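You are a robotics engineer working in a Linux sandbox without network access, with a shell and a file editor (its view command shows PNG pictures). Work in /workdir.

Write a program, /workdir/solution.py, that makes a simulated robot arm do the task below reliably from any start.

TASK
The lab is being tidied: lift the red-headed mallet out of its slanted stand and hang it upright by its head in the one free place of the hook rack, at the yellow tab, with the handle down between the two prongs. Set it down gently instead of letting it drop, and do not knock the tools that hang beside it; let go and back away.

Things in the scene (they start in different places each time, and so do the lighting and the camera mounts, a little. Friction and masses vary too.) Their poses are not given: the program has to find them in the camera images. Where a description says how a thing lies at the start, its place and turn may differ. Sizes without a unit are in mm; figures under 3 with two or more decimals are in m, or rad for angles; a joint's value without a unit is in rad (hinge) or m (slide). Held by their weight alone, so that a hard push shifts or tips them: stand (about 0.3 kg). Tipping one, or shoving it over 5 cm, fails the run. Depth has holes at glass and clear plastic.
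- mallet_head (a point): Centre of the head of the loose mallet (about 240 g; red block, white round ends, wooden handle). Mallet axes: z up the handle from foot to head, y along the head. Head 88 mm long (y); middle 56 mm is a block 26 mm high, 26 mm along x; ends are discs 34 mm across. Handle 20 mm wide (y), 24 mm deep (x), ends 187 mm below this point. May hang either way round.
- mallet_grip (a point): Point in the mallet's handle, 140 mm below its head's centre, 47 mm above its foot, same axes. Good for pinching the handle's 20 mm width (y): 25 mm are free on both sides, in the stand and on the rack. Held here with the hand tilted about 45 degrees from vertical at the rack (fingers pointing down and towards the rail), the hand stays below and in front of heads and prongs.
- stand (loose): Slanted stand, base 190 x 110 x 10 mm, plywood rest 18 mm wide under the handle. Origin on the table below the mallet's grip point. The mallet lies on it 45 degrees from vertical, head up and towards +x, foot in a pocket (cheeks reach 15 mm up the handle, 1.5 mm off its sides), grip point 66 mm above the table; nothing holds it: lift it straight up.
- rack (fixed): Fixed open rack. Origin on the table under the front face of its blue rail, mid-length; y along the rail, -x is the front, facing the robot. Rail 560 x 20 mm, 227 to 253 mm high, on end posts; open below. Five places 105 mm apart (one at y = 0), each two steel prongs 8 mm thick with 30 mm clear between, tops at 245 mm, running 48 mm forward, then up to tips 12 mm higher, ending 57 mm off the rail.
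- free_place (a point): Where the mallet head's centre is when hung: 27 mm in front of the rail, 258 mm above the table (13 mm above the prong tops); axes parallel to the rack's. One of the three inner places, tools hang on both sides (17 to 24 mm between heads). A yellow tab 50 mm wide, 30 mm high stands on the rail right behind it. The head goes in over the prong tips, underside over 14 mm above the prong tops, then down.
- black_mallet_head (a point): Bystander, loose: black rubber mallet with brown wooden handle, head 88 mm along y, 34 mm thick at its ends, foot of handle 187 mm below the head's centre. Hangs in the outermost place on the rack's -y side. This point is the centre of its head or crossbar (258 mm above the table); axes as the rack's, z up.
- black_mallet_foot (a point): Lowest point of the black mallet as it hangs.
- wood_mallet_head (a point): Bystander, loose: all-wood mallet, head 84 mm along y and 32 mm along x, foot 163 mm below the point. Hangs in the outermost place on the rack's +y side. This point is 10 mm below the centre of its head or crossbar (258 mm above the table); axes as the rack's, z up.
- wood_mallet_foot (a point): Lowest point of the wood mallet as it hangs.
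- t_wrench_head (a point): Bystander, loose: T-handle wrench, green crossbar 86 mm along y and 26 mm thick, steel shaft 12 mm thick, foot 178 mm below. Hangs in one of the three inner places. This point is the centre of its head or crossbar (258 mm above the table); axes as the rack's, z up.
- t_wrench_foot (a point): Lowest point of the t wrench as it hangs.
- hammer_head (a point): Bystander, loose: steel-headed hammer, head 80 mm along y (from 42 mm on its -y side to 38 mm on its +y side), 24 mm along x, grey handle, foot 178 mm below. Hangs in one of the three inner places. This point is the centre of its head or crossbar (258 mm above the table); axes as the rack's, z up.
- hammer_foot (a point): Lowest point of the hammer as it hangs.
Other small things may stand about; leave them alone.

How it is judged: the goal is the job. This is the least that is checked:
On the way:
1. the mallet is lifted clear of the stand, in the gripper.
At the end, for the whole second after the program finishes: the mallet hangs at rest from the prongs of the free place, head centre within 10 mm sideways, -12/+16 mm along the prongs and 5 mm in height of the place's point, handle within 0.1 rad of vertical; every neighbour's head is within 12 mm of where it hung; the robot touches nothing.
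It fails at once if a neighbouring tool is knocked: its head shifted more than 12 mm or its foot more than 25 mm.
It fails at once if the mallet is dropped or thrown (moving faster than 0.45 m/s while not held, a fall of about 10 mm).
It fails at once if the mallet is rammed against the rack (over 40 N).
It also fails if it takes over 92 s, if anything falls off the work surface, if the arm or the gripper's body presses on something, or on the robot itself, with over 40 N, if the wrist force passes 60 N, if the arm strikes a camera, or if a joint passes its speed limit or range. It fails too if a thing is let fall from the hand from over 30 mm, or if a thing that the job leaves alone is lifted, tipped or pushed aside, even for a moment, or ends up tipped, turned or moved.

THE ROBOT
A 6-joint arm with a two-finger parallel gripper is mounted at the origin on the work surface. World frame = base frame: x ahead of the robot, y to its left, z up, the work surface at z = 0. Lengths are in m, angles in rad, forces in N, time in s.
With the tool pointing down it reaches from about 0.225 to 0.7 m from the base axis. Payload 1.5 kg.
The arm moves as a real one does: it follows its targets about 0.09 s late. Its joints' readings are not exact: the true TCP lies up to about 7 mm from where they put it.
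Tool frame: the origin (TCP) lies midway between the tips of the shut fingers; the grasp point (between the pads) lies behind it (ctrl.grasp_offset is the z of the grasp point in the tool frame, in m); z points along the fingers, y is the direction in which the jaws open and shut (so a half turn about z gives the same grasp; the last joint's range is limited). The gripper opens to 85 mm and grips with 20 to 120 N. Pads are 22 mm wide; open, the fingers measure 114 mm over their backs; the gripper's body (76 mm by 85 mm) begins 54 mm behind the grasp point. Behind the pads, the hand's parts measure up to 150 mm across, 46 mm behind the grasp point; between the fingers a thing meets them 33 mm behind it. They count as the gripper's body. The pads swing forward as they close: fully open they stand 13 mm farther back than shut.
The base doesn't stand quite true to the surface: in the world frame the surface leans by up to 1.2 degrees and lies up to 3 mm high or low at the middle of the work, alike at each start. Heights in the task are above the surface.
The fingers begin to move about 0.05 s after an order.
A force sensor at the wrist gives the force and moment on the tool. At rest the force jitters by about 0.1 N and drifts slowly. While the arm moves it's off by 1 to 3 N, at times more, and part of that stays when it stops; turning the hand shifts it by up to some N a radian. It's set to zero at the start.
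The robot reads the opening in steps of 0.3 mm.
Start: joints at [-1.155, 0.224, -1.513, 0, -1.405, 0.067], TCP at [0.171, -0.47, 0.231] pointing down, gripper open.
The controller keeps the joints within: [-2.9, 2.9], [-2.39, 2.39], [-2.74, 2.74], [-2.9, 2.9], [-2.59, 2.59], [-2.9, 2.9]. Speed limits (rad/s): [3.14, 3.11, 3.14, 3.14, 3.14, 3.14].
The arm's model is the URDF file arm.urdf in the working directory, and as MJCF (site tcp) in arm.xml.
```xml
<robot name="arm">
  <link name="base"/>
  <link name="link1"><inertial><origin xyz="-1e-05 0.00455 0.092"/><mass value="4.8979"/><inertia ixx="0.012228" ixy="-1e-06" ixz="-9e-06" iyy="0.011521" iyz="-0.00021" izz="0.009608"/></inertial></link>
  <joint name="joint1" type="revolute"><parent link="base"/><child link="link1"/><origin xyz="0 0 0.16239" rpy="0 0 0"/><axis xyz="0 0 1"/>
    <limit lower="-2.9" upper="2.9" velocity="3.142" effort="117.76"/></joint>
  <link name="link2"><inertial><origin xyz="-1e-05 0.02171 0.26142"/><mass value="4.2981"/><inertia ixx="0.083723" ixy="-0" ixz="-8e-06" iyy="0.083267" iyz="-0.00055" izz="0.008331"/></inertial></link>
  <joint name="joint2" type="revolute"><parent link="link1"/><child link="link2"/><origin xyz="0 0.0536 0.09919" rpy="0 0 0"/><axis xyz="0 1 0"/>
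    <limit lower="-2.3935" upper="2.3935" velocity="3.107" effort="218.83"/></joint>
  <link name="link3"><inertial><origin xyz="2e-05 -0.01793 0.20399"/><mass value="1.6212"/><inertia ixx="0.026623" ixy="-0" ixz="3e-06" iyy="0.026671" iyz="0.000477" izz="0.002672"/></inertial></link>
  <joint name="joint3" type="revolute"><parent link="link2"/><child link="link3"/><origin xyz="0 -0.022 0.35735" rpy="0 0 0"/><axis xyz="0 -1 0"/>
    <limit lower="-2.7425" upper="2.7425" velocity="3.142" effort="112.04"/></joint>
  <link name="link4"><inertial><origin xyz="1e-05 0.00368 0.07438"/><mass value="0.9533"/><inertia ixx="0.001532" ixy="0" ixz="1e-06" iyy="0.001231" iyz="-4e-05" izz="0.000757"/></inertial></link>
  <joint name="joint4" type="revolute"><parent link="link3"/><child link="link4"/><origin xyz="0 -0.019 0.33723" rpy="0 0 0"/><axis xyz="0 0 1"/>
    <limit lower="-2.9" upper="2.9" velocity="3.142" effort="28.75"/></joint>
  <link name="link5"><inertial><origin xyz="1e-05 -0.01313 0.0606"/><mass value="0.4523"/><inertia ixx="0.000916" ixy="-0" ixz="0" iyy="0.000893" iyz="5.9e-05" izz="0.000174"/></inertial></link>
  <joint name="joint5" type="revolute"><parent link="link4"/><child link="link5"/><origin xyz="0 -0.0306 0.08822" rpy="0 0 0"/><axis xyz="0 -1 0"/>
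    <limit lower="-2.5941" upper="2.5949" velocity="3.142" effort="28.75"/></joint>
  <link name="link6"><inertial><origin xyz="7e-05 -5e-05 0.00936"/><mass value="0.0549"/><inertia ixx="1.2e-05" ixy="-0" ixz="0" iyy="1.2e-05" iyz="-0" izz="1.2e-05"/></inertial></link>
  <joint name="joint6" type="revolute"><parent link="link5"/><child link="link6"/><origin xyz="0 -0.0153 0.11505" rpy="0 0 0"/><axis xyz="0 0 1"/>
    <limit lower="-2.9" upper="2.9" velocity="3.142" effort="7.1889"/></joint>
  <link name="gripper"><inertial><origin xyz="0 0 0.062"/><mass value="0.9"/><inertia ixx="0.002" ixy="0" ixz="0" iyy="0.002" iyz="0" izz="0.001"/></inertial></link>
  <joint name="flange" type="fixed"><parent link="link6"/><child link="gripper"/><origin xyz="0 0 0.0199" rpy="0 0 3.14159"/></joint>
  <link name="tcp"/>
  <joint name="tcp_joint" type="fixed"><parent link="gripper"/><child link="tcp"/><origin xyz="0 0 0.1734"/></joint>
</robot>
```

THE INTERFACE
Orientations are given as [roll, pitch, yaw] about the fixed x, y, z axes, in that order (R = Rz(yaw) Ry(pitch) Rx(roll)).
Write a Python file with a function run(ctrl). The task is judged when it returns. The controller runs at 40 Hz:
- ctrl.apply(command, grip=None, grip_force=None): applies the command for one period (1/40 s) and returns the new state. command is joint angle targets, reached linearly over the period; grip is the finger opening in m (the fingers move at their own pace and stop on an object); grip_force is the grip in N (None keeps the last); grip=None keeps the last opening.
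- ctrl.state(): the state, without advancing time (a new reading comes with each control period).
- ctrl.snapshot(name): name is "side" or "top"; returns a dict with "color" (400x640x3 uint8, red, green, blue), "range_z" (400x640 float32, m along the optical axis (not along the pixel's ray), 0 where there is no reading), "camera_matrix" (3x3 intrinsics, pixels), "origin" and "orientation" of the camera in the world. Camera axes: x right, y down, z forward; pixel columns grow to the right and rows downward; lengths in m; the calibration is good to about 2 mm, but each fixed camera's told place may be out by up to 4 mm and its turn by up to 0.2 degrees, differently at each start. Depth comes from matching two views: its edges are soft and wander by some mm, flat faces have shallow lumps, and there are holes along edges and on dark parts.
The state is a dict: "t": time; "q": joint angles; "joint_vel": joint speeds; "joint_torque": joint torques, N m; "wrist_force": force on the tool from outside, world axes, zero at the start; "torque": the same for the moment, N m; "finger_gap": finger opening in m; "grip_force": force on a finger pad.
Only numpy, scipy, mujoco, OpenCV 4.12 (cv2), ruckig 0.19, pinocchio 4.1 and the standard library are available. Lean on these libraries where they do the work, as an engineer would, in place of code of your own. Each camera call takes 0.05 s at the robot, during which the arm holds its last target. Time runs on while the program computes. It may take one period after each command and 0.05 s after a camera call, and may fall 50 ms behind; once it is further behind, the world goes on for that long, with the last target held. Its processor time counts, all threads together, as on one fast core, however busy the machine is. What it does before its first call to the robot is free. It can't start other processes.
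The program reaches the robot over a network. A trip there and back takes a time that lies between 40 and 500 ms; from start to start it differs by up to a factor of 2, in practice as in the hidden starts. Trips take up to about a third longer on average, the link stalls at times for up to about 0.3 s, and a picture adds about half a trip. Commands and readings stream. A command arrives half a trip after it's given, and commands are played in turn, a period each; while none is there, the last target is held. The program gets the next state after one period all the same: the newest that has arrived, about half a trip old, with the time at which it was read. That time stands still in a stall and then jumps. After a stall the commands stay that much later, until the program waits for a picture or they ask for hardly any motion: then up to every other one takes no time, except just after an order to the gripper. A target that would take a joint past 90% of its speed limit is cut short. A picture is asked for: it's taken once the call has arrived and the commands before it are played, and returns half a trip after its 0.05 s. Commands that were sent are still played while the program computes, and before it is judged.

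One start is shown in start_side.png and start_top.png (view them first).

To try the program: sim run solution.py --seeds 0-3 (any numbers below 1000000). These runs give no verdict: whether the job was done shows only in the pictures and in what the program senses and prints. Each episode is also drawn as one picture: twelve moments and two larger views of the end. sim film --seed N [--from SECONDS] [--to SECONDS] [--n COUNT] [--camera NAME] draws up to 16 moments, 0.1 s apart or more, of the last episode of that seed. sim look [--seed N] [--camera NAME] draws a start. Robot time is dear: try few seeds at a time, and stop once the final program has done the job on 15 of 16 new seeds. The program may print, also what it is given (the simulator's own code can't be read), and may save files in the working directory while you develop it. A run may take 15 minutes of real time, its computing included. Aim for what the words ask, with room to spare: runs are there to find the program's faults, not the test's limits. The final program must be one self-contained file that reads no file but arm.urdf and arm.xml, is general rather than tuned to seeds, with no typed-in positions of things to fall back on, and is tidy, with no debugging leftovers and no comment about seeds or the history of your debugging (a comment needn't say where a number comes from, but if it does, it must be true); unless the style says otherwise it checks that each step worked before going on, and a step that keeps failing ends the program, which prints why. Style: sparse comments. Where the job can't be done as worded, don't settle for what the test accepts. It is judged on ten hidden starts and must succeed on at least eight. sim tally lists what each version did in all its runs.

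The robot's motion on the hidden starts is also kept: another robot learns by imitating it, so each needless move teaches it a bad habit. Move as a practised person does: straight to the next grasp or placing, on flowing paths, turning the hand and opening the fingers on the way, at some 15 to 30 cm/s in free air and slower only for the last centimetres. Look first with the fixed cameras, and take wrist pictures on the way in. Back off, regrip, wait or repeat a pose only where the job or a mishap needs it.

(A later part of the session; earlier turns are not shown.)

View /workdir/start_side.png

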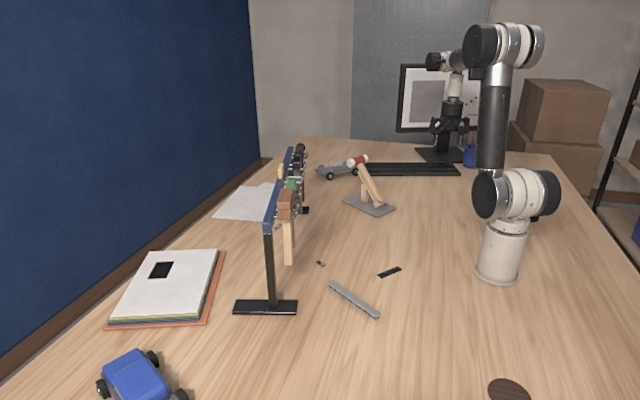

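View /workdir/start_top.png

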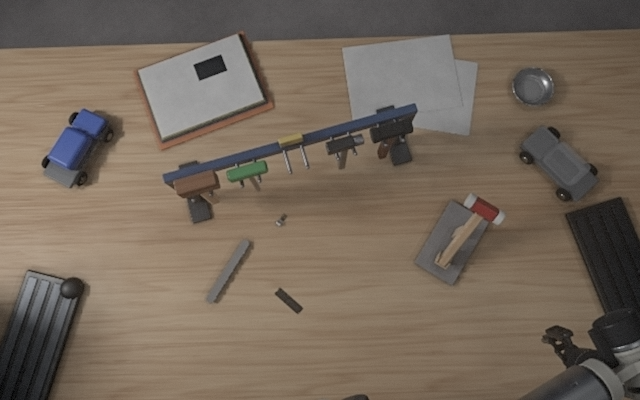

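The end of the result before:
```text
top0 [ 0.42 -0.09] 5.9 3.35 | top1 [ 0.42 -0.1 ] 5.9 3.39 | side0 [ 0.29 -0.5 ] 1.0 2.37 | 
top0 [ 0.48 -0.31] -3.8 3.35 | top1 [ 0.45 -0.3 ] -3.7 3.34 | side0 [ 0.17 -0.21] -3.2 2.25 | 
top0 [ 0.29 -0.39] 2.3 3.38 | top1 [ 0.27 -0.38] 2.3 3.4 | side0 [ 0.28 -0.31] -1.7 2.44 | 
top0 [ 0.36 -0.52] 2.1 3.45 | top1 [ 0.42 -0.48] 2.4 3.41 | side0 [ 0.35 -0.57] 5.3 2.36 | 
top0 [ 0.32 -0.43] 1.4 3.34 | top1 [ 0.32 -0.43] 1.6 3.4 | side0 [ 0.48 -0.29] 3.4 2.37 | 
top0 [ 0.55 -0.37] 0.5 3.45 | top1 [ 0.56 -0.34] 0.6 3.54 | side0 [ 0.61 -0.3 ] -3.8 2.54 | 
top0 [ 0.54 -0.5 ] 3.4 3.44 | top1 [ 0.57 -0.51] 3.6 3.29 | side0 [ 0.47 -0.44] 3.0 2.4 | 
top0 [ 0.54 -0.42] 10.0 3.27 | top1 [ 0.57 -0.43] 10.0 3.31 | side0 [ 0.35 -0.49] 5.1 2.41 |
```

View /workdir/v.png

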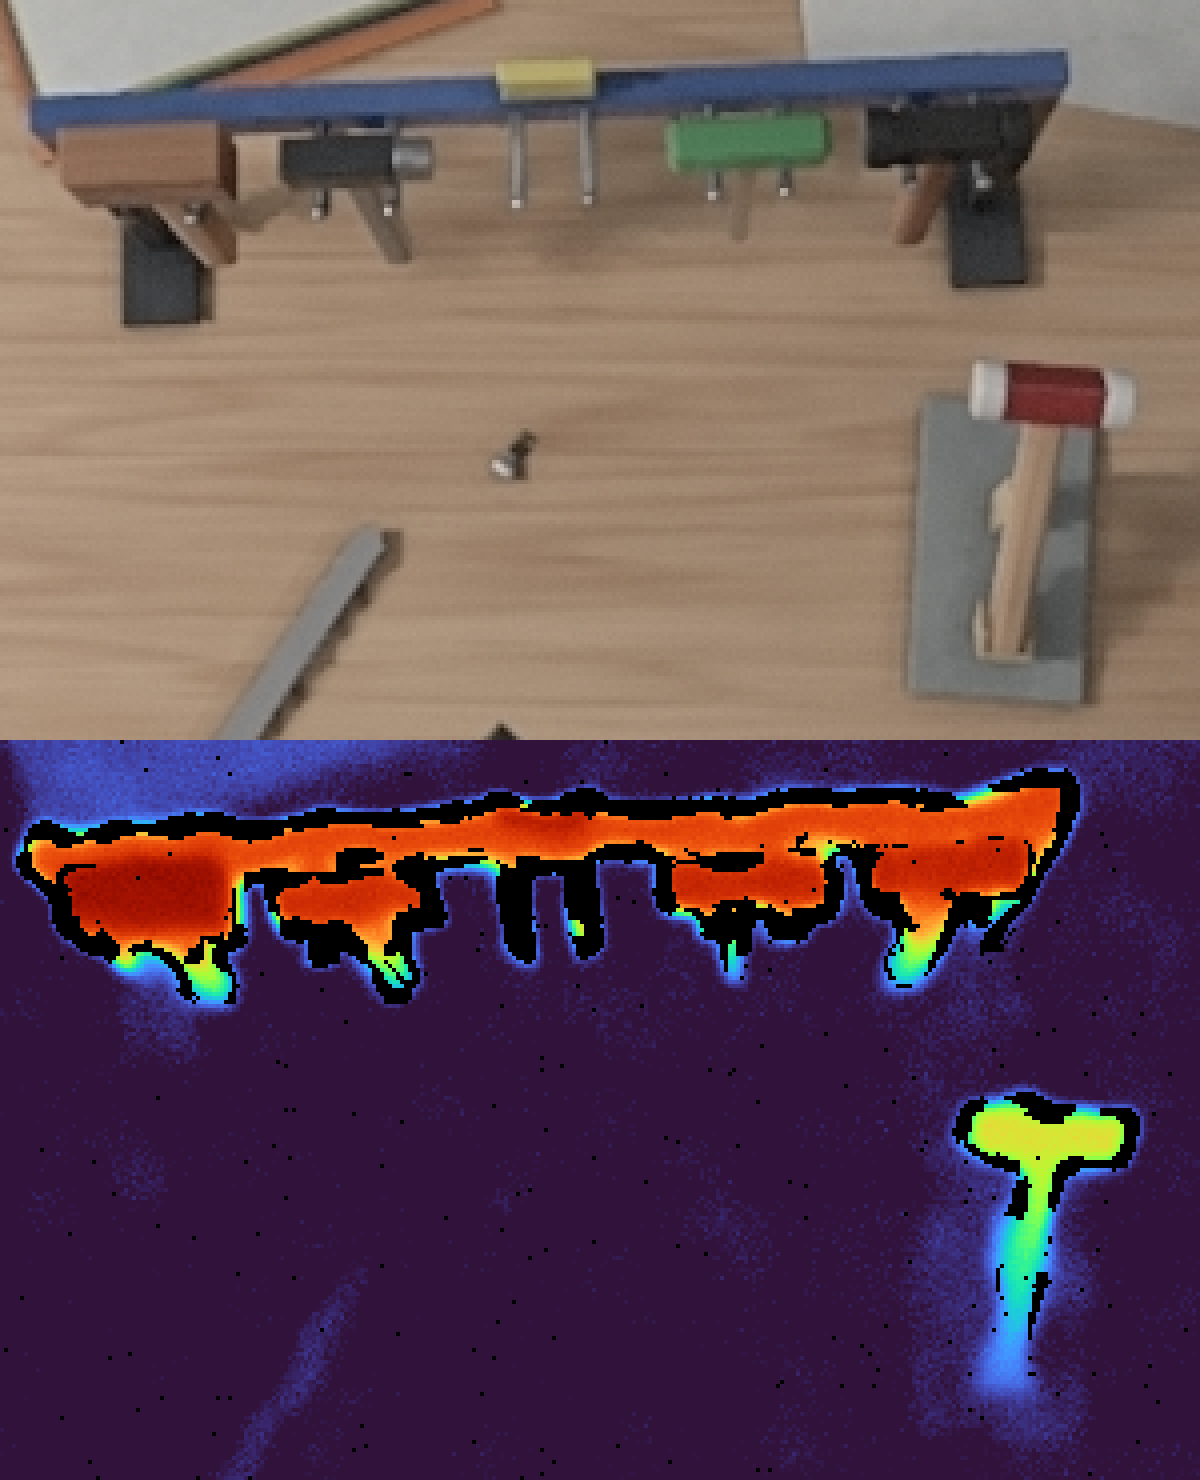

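```bash
cd /workdir; cat > v3.py <<'E'
import pickle,glob,cv2,numpy as np
fs=sorted(glob.glob('data/g_*.pkl'))
def ch(c):
    c=c.astype('f4');r,g,b=np.moveaxis(c/(c.sum(2,keepdims=True)+20),2,0)
    return [r-g*1.5+b*.5, b-r, g-b-(r-g)*.5]
rows=[]
for i in(0,2,4,6):
    d=pickle.load(open(fs[i],'rb'));c=d['side0']['color'][135:275,190:430]
    rows.append(cv2.resize(c[...,::-1],None,fx=4,fy=4,interpolation=cv2.INTER_CUBIC))
cv2.imwrite('v.png',np.vstack([np.hstack(rows[:2]),np.hstack(rows[2:])]))
rows=[]
for i in(0,4,6):
    d=pickle.load(open(fs[i],'rb'));c=d['top0']['color'][90:320,110:510]
    rows.append(np.hstack([cv2.resize(np.clip(128+x*500,0,255).astype('u1'),None,fx=1.6,fy=1.6) for x in ch(c)]))
cv2.imwrite('w.png',np.vstack(rows))
E
python v3.py
```

View /workdir/v.png

View /workdir/w.png

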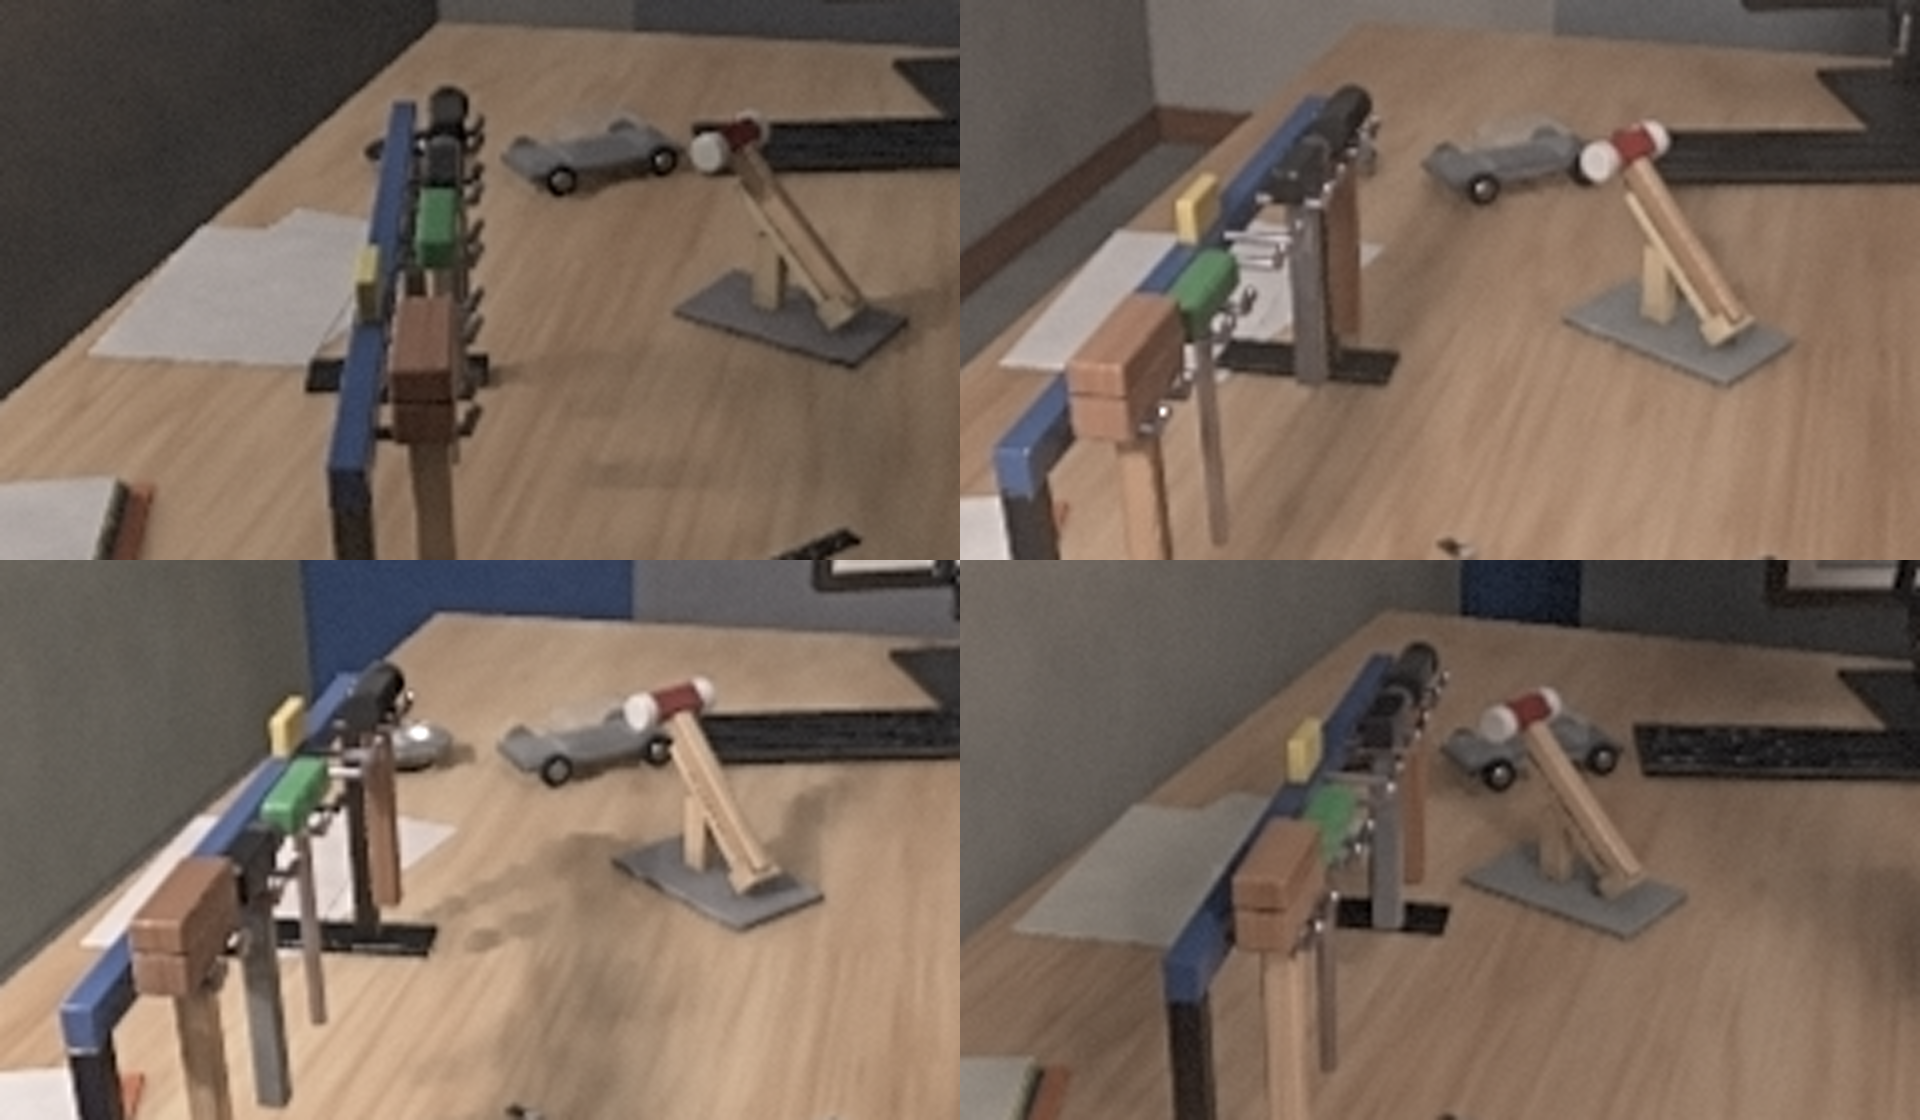

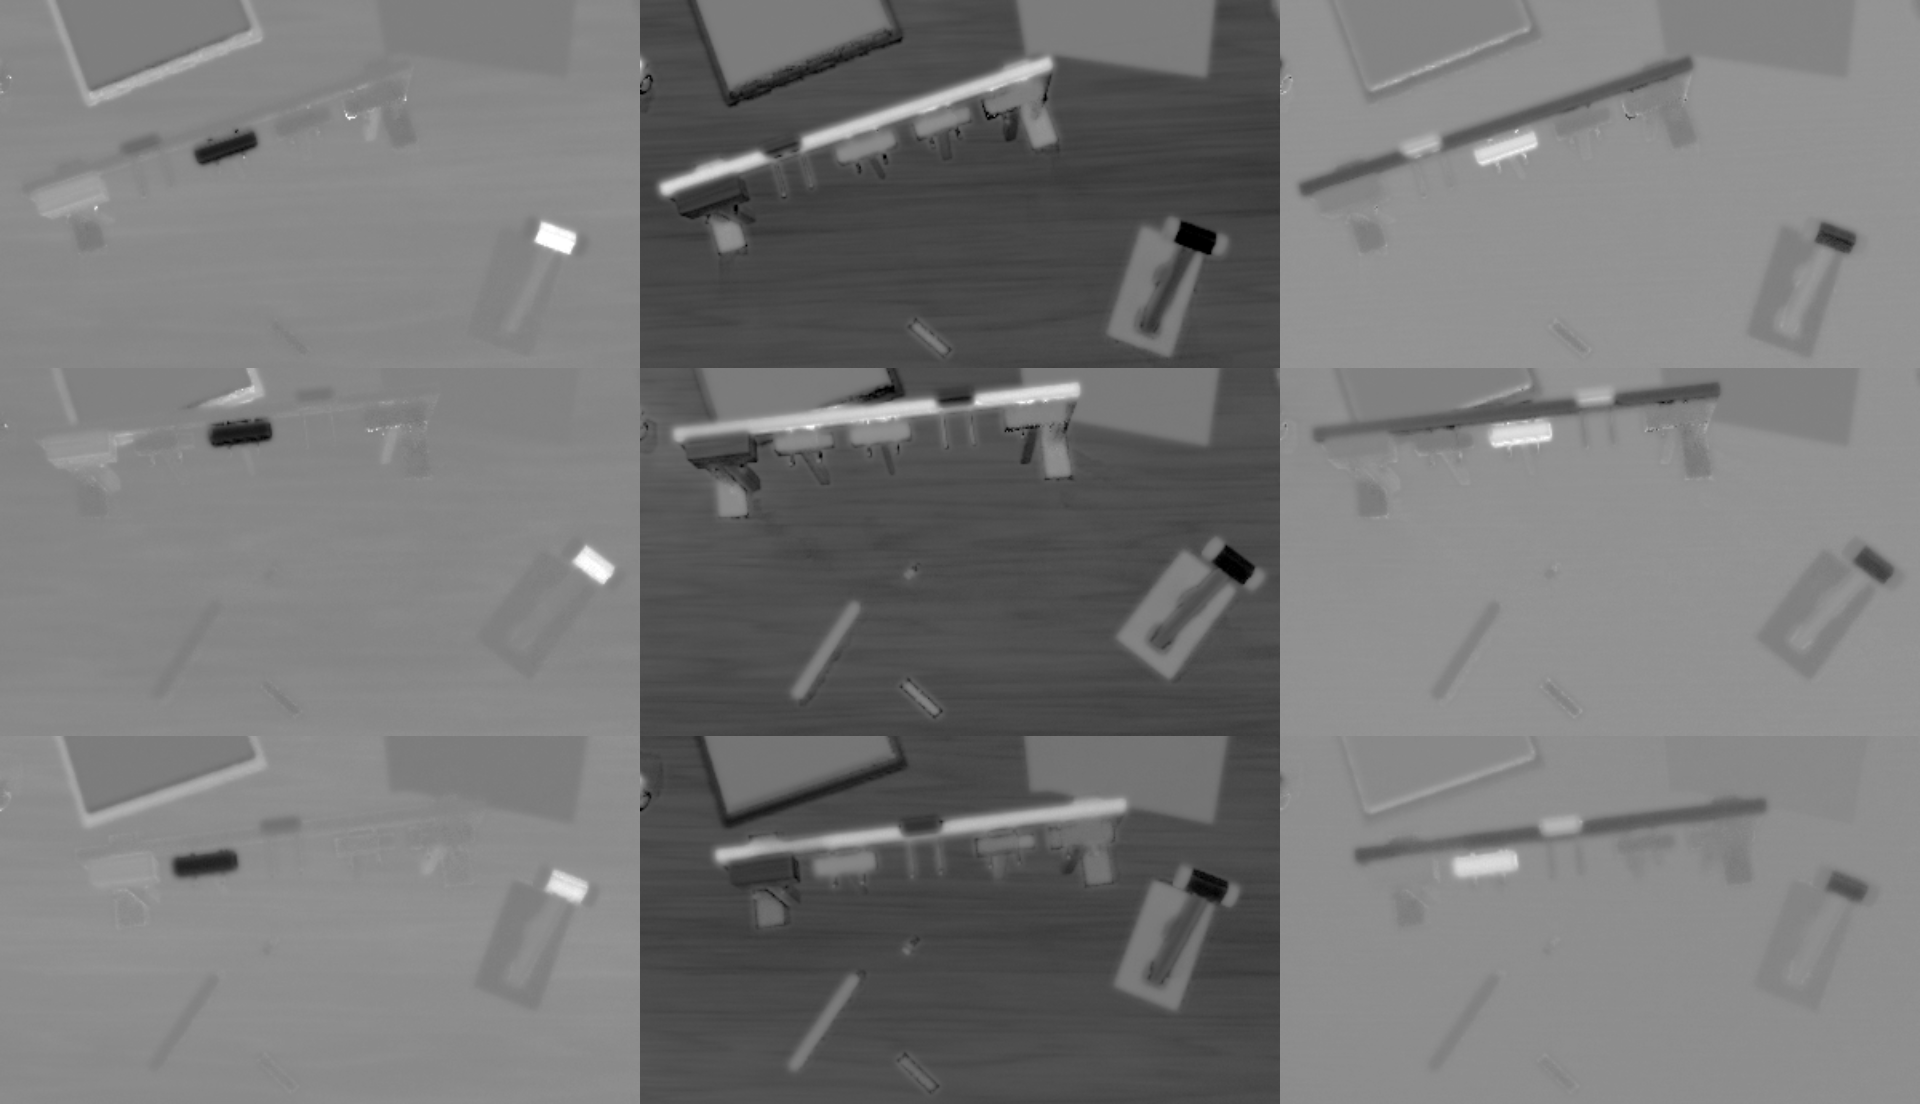

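```bash
cd /workdir; cat > vision.py <<'E'
"""Hang the red-headed mallet in the free place of the hook rack."""
import itertools
import os
from collections import namedtuple

import cv2
import mujoco
import numpy as np
from scipy.spatial.transform import Rotation

cv2.setNumThreads(1)

# Sizes of the things, in m.
HEAD_TO_GRIP = 0.140
STAND_GRIP_Z = 0.066
STAND_LEAN = np.pi / 4
RAIL_TOP = 0.253
INNER_PLACES = (-0.105, 0.0, 0.105)
HUNG_X, HUNG_Z = -0.027, 0.258

# RGB weights under which each colour stands out from the table.
RED = np.float32([1, -1.5, 0.5])
BLUE = np.float32([-1, 0, 1])
YELLOW = np.float32([-0.5, 1.5, -1])
WHITE = np.float32([-0.15, 0, 0.4])


class Failure(Exception):
    pass


def frame(xyz=(0, 0, 0), yaw=0.0, pitch=0.0, roll=0.0):
    T = np.eye(4)
    T[:3, :3] = cv2.Rodrigues(np.array([0.0, 0, yaw]))[0] @ cv2.Rodrigues(np.array([0.0, pitch, 0]))[0] \
        @ cv2.Rodrigues(np.array([roll, 0.0, 0]))[0]
    T[:3, 3] = xyz
    return T


def transform(T, points):
    return np.asarray(points) @ T[:3, :3].T + T[:3, 3]


# ---------------------------------------------------------------- vision

Solid = namedtuple("Solid", "corners colour")


def box(x, y, z, colour):
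    return Solid(np.array(list(itertools.product(x, y, z))), colour)


def disc(y):
    turn = np.linspace(0, 2 * np.pi, 16, endpoint=False)
    return Solid(np.array([(0.017 * np.cos(a), b, 0.017 * np.sin(a)) for a in turn for b in y]), WHITE)


HEAD = [box((-0.013, 0.013), (-0.028, 0.028), (-0.013, 0.013), RED), disc((0.028, 0.044)), disc((-0.044, -0.028))]
RAIL = box((0, 0.020), (-0.280, 0.280), (0.227, RAIL_TOP), BLUE)
TAB = box((0.002, 0.016), (-0.025, 0.025), (RAIL_TOP, RAIL_TOP + 0.030), YELLOW)
STAND_BASE = box((-0.065, 0.125), (-0.055, 0.055), (0, 0.010), BLUE)
HEAD_ON_STAND = frame((0, 0, STAND_GRIP_Z), pitch=STAND_LEAN) @ frame((0, 0, HEAD_TO_GRIP))


class Picture:
    def __init__(self, shot):
        self.rgb = shot["color"].astype(np.float32)
        self.depth = shot["range_z"]
        self.K = shot["camera_matrix"]
        self.pose = frame(shot["origin"], *shot["orientation"][::-1])

    def rays(self, u, v):
        local = np.c_[u, v, np.ones(len(u))] @ np.linalg.inv(self.K).T
        return local @ self.pose[:3, :3].T

    def points(self, u, v):
        return self.pose[:3, 3] + self.rays(u, v) * self.depth[v, u, None]

    def at_height(self, u, v, table, z):
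        """Where the pixels' rays reach height z, in the table's frame."""
        eye = transform(np.linalg.inv(table), self.pose[:3, 3])
        rays = self.rays(u, v) @ table[:3, :3]
        return eye + rays * ((z - eye[2]) / rays[:, 2:])

    def pixels(self, local):
        return local[:, :2] / local[:, 2:] * np.diag(self.K)[:2] + self.K[:2, 2]

    def sample(self, uv, colour):
        uv = uv.astype(np.float32)
        return cv2.remap(self.rgb, uv, None, cv2.INTER_LINEAR, borderMode=cv2.BORDER_REPLICATE) @ colour

    def share(self, colour):
        return (self.rgb @ colour) / (self.rgb @ np.ones(3, np.float32) + 20)


def table_plane(picture):
    """Height at the origin and the two slopes of the work surface."""
    v, u = np.mgrid[0:picture.depth.shape[0]:5, 0:picture.depth.shape[1]:5].reshape(2, -1)
    p = picture.points(u, v)
    p = p[(abs(p[:, 2]) < 0.03) & (np.hypot(p[:, 0], p[:, 1]) < 0.7) & (p[:, 0] > 0.1)]
    if len(p) < 200:
        raise Failure("the work surface is not in view")
    A, keep = np.c_[np.ones(len(p)), p[:, :2]], np.ones(len(p), bool)
    for _ in range(6):
        plane = np.linalg.lstsq(A[keep], p[keep, 2], rcond=None)[0]
        error = p[:, 2] - A @ plane
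        keep = abs(error) < 2.5 * error[keep].std()
    return plane


def table_frame(plane):
    return frame((0, 0, plane[0]), pitch=-plane[1], roll=plane[2])


def blobs(picture, table, mask, low, high):
    """Pixels (u, v) of the mask's patches that lie between two heights, largest first."""
    count, labels, stats, _ = cv2.connectedComponentsWithStats(mask.astype(np.uint8))
    found = []
    for i in sorted(range(1, count), key=lambda i: -stats[i, 4]):
        x, y, w, h, area = stats[i]
        if area < 40:
            break
        v, u = np.nonzero(labels[y:y + h, x:x + w] == i)
        u, v = u + x, v + y
        z = transform(np.linalg.inv(table), picture.points(u, v))[picture.depth[v, u] > 0, 2]
        if len(z) > 10 and low < np.median(z) < high:
            found.append((u, v))
    return found


def rough_stand(top, table):
    head_z = HEAD_ON_STAND[2, 3]
    red = blobs(top, table, top.share(RED) > 0.10, head_z - 0.03, head_z + 0.04)
    if not red:
        raise Failure("no red mallet head in view")
    head = top.at_height(*red[0], table, head_z).mean(0)

    # The base is the grey rectangle under the head: try it at every turn.
    yaws = np.radians(np.arange(-180, 180, 1.5))
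    low, high = STAND_BASE.corners.min(0), STAND_BASE.corners.max(0)

    def greyness(margin):
        x, y = np.linspace(low[0] - margin, high[0] + margin, 12), np.linspace(low[1] - margin, high[1] + margin, 7)
        rim = np.array([a + 1j * b for a in x for b in y if a in x[[0, -1]] or b in y[[0, -1]]])
        xy = complex(*head[:2]) + np.outer(np.exp(1j * yaws), rim - HEAD_ON_STAND[0, 3])
        points = np.c_[xy.real.ravel(), xy.imag.ravel(), np.full(xy.size, high[2])]
        uv = top.pixels(transform(np.linalg.inv(top.pose) @ table, points))
        return top.sample(uv.reshape(*xy.shape, 2), BLUE).mean(1)

    yaw = yaws[np.argmax(greyness(-0.007) - greyness(0.007))]
    return np.r_[transform(frame(head, yaw), -HEAD_ON_STAND[:3, 3])[:2], yaw]


def rough_rack(top, table):
    """The rack's x, y and yaw, and the free place's y on it."""
    blue = blobs(top, table, top.share(BLUE) > 0.08, RAIL_TOP - 0.04, RAIL_TOP + 0.04)
    if not blue:
        raise Failure("no blue rail in view")
    xy = top.at_height(*np.hstack(blue), table, RAIL_TOP)[:, :2]
    line = cv2.fitLine(xy.astype(np.float32) * 1000, cv2.DIST_HUBER, 0, 0.01, 0.01).ravel().astype(float)
    along, centre = line[:2], line[2:] / 1000
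    back = np.array([along[1], -along[0]])
    span = (xy[abs((xy - centre) @ back) < 0.02] - centre) @ along
    if abs(np.ptp(span) - np.ptp(RAIL.corners[:, 1])) > 0.04:
        raise Failure("the rail is not wholly in view")
    back *= np.sign(back @ centre)
    origin = centre + along * (span.min() + span.max()) / 2 - back * 0.008
    yaw = np.arctan2(back[1], back[0])

    to_camera = np.linalg.inv(top.pose) @ table @ frame((*origin, 0), yaw)
    strips = [TAB.corners.mean(0) + (0, place + y, 0) for place in INNER_PLACES for y in np.linspace(-0.015, 0.015, 7)]
    yellow = top.sample(top.pixels(transform(to_camera, strips)).reshape(3, -1, 2), YELLOW).mean(1)
    if yellow.max() < 10:
        raise Failure("no yellow tab on the rail")
    return np.r_[origin, yaw], INNER_PLACES[np.argmax(yellow)]


def find_edges(picture, to_camera, solids, reach):
    """Outline points of a body, each with its normal in the picture and the colour edge's place along that normal."""
    local = [transform(to_camera, s.corners) for s in solids]
    corners = [picture.pixels(p).astype(np.float32) for p in local]
    hulls = [cv2.convexHull(c, returnPoints=False).ravel() for c in corners]
    offsets = np.arange(-reach - 1.5, reach + 1.6, 0.5)
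    found = []
    for i, (solid, hull) in enumerate(zip(solids, hulls)):
        after = np.roll(hull, -1)
        sides = corners[i][after] - corners[i][hull]
        lengths = np.linalg.norm(sides, axis=1)
        ends = np.cumsum(lengths)
        s = np.arange(0.5, ends[-1], max(1.5, ends[-1] / 400))
        k = np.searchsorted(ends, s)
        back = ((ends[k] - s) / lengths[k])[:, None]
        points = solid.corners[hull[k]] * back + solid.corners[after[k]] * (1 - back)
        normals = sides[k, ::-1] * (1, -1) / lengths[k, None]
        seen = transform(to_camera, points)
        uv = picture.pixels(seen)

        profile = picture.sample(uv[:, None] + offsets[:, None] * normals[:, None], solid.colour)
        fall = np.maximum(profile[:, :-4] - profile[:, 4:], 0)
        peak = 1 + np.argmax(fall[:, 1:-1], axis=1)
        a, b, c = (fall[np.arange(len(s)), peak + d] for d in (-1, 0, 1))
        shift = offsets[2 + peak] + 0.25 * (c - a) / np.maximum(2 * b - a - c, 1e-3)
        good = (b > max(4, 0.35 * np.percentile(b, 75))) & (b >= a) & (b >= c)
        for j in range(len(solids)):
            if j != i:
                behind = np.linalg.norm(seen, axis=1) > np.linalg.norm(local[j].mean(0))
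                for n in np.flatnonzero(good & behind):
                    good[n] = cv2.pointPolygonTest(corners[j][hulls[j]], uv[n], True) < 0.3
        found.append((points[good], normals[good], ((uv * normals).sum(1) + shift)[good]))
    return [np.concatenate(part) for part in zip(*found)]


def fit_outlines(views, placements, start, spread, reaches):
    """Adjust parameters until bodies' outlines lie on the colour edges.

    views lists (picture, solids); placements(x) gives the matching body-to-camera transforms.
    start and spread are the parameters' prior. Returns them, and each view's count of matched points.
    """
    x = np.zeros(len(start))
    for reach in reaches:
        edges = [find_edges(pic, T, solids, reach) for (pic, solids), T in zip(views, placements(start + x * spread))]

        def misses(x):
            return [(pic.pixels(transform(T, points)) * normals).sum(1) - target
                    for (pic, _), T, (points, normals, target) in zip(views, placements(start + x * spread), edges)]

        r0 = np.concatenate(misses(x))
        J = np.column_stack([(np.concatenate(misses(x + 1e-3 * e)) - r0) / 1e-3 for e in np.eye(len(x))])
        # Errors along one outline are correlated, so a long outline counts for less than its length.
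        trust = np.concatenate([np.full(len(e[0]), 8 / np.sqrt(len(e[0]) + 1)) for e in edges])
        step = np.zeros(len(x))
        for _ in range(8):
            w = trust / (1 + ((r0 + J @ step) / (0.3 * reach)) ** 2)
            step = -np.linalg.solve(J.T @ (w[:, None] * J) + np.eye(len(x)), J.T @ (w * r0) + x)
        x = x + step
    return start + x * spread, [int((abs(r) < 1).sum()) for r in misses(x)]


Scene = namedtuple("Scene", "table stand rack place cameras")


def survey(top, side):
    """Locate table, stand and rack, and make the two cameras agree about them."""
    pictures = (top, side)
    plane = (table_plane(top) + table_plane(side)) / 2
    stand = rough_stand(top, table_frame(plane))
    rack, place = rough_rack(top, table_frame(plane))
    tab = Solid(TAB.corners + (0, place, 0), TAB.colour)
    views = [(pic, solids) for pic in pictures for solids in ([STAND_BASE], HEAD, [RAIL, tab])]

    def cameras(x):
        return [pic.pose @ frame(c[:3], *c[3:]) for pic, c in zip(pictures, x[9:].reshape(2, 6))]

    def placements(x):
        table = table_frame(x[:3])
        stand, rack = table @ frame((*x[3:5], 0), x[5]), table @ frame((*x[6:8], 0), x[8])
        return [view @ body for view in map(np.linalg.inv, cameras(x)) for body in (stand, stand @ HEAD_ON_STAND, rack)]

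    start = np.r_[plane, stand, rack, np.zeros(12)]
    spread = np.r_[0.004, 0.002, 0.002, [0.02, 0.02, 0.1] * 2, ([0.0025] * 3 + [0.002] * 3) * 2]
    x, matched = fit_outlines(views, placements, start, spread, (5, 4, 2.5, 2))
    print(matched)
    if min(matched[:3]) < 30:
        raise Failure("the stand, mallet or rack does not match its outline")
    return Scene(table_frame(x[:3]), x[3:6], x[6:9], place, cameras(x))
E
cat > t1.py <<'E'
import pickle,glob,time,sys
from vision import *
import vision as V
np.set_printoptions(precision=1,suppress=True,linewidth=170)
def draw(pic,T,solids,im,S):
    for s in solids:
        uv=pic.pixels(transform(T,s.corners));h=cv2.convexHull(((uv+.5)*S-.5).astype('f4'))
        cv2.polylines(im,[np.int32(h*16)],True,(0,255,0),1,cv2.LINE_AA,4)
outs=[]
for f in sorted(glob.glob('data/g_*.pkl')):
    d=pickle.load(open(f,'rb'))
    for k in '01':
        t=time.process_time();P=[Picture(d['top'+k]),Picture(d['side'+k])];s=survey(*P);t=time.process_time()-t
        print(round(t,2),'tab',s.table[2]*1e3,'stand',s.stand*[1e3,1e3,57.3],'rack',s.rack*[1e3,1e3,57.3],s.place,*[(c[:3,3]-p.pose[:3,3])*1e3 for c,p in zip(s.cameras,P)])
    row=[]
    for p,c,(x0,y0) in zip(P,s.cameras,[(200,100),(190,130)]):
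        im=cv2.resize(p.rgb[...,::-1].astype('u1'),None,fx=3,fy=3,interpolation=cv2.INTER_CUBIC);v=np.linalg.inv(c)@s.table
        st=v@frame((*s.stand[:2],0),s.stand[2]);r=v@frame((*s.rack[:2],0),s.rack[2])
        draw(p,st,[STAND_BASE],im,3);draw(p,st@HEAD_ON_STAND,HEAD,im,3);draw(p,r,[RAIL],im,3);draw(p,r@frame((0,s.place,0)),[TAB],im,3)
        row.append(im[y0*3:y0*3+630,x0*3:x0*3+900])
    outs.append(np.hstack(row))
cv2.imwrite('v.png',np.vstack([outs[0],outs[6]]))
E
OMP_NUM_THREADS=1 python t1.py
```

View /workdir/v.png

```text
[133, 76, 169, 76, 39, 104]
0.06 tab [   4.4   -5.2 1000.    -0.6] stand [ 323.6 -272.5  -22.3] rack [572.8 151.5  16.9] 0.105 [-0.9 -3.4 -0.4] [0.8 3.6 1.1]
[134, 71, 166, 75, 38, 103]
0.05 tab [   4.1   -5.6 1000.    -1. ] stand [ 323.8 -272.7  -22.4] rack [573.1 150.9  17. ] 0.105 [-0.6 -3.5 -0.1] [0.5 3.6 0.9]
[131, 72, 196, 77, 46, 84]
0.05 tab [   5.4   -4.5 1000.    -5.4] stand [ 409.  -216.8   -4.4] rack [649.2  55.7   2.5] 0.0 [-1.2 -2.4 -0.5] [1.3 2.5 0.3]
[131, 77, 194, 75, 45, 85]
0.05 tab [   4.7   -4.3 1000.    -4.7] stand [ 409.  -216.9   -4.3] rack [649.1  55.7   2.5] 0.0 [-1.1 -2.4 -0.5] [1.2 2.5 0. ]
[133, 74, 186, 69, 42, 87]
0.05 tab [   3.    -5.2 1000.    -4.5] stand [ 361.6 -276.   -28.8] rack [655.6 118.2   3.4] 0.0 [ 0.8 -1.9  0.5] [-0.9  2.   0.6]
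[132, 72, 187, 71, 44, 88]
0.05 tab [   3.    -5.4 1000.    -4.2] stand [ 361.7 -275.9  -28.8] rack [655.6 118.5   3.4] 0.0 [ 0.8 -2.   0.5] [-0.9  2.1  0.6]
[134, 72, 194, 66, 42, 80]
0.05 tab [   4.3   -8.8 1000.    -0.2] stand [ 388.1 -257.7  -27.8] rack [573.3  99.   11. ] 0.105 [-0.1 -1.   1.5] [ 0.1  1.  -0.8]
[133, 74, 197, 66, 41, 82]
0.05 tab [  5.1  -9.  999.9  -0.8] stand [ 388.1 -258.2  -27.8] rack [573.5  98.9  10.9] 0.105 [-0.1 -1.2  1.6] [ 0.1  1.3 -0.7]
[145, 76, 194, 63, 40, 72]
0.05 tab [   5.9   -5.4 1000.    -3.6] stand [ 402.6 -318.5  -39.1] rack [672.2 120.7   6.5] -0.105 [ 0.2 -2.5  1.3] [-0.3  2.6  0. ]
[142, 74, 191, 63, 37, 68]
0.05 tab [   5.7   -5.6 1000.    -3.5] stand [ 402.6 -318.4  -39.1] rack [672.1 120.7   6.5] -0.105 [ 0.2 -2.4  1.2] [-0.3  2.5  0.1]
[149, 79, 176, 65, 45, 84]
0.05 tab [   8.2   -5.6 1000.    -5.7] stand [ 404.5 -263.3  -29.9] rack [609.4 125.8   3.9] 0.105 [ 0.2 -1.7 -0.5] [-0.3  1.8  0.7]
[145, 75, 116, 66, 42, 86]
0.05 tab [  8.5  -5.8 999.9  -5.9] stand [ 404.7 -263.7  -29.9] rack [611.5 125.7   4.3] 0.105 [ 0.4 -1.9 -1. ] [-0.4  2.   1.1]
[143, 63, 206, 70, 41, 75]
0.05 tab [  7.1  -8.1 999.9  -0.9] stand [ 476.4 -307.8  -21.3] rack [611.7  60.    7.9] 0.0 [ 0.5 -0.8  1.4] [-0.6  0.8 -1. ]
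[146, 62, 209, 68, 40, 83]
0.05 tab [  8.3  -7.4 999.9  -1.7] stand [ 476.3 -307.8  -21.1] rack [611.9  60.6   8. ] 0.0 [ 0.6 -0.8  1.4] [-0.6  0.8 -0.9]
[137, 77, 184, 71, 45, 74]
0.05 tab [   6.1   -7.7 1000.    -1. ] stand [ 365.2 -319.9  -13.9] rack [593.8 109.9   5.8] -0.105 [ 1.1 -1.   2.2] [-1.2  1.  -0.1]
[139, 72, 188, 70, 46, 75]
0.05 tab [   6.2   -7.7 1000.    -0.9] stand [ 365.2 -319.7  -13.8] rack [593.6 110.2   5.8] -0.105 [ 1.  -0.9  2.2] [-1.2  0.9 -0.1]
```

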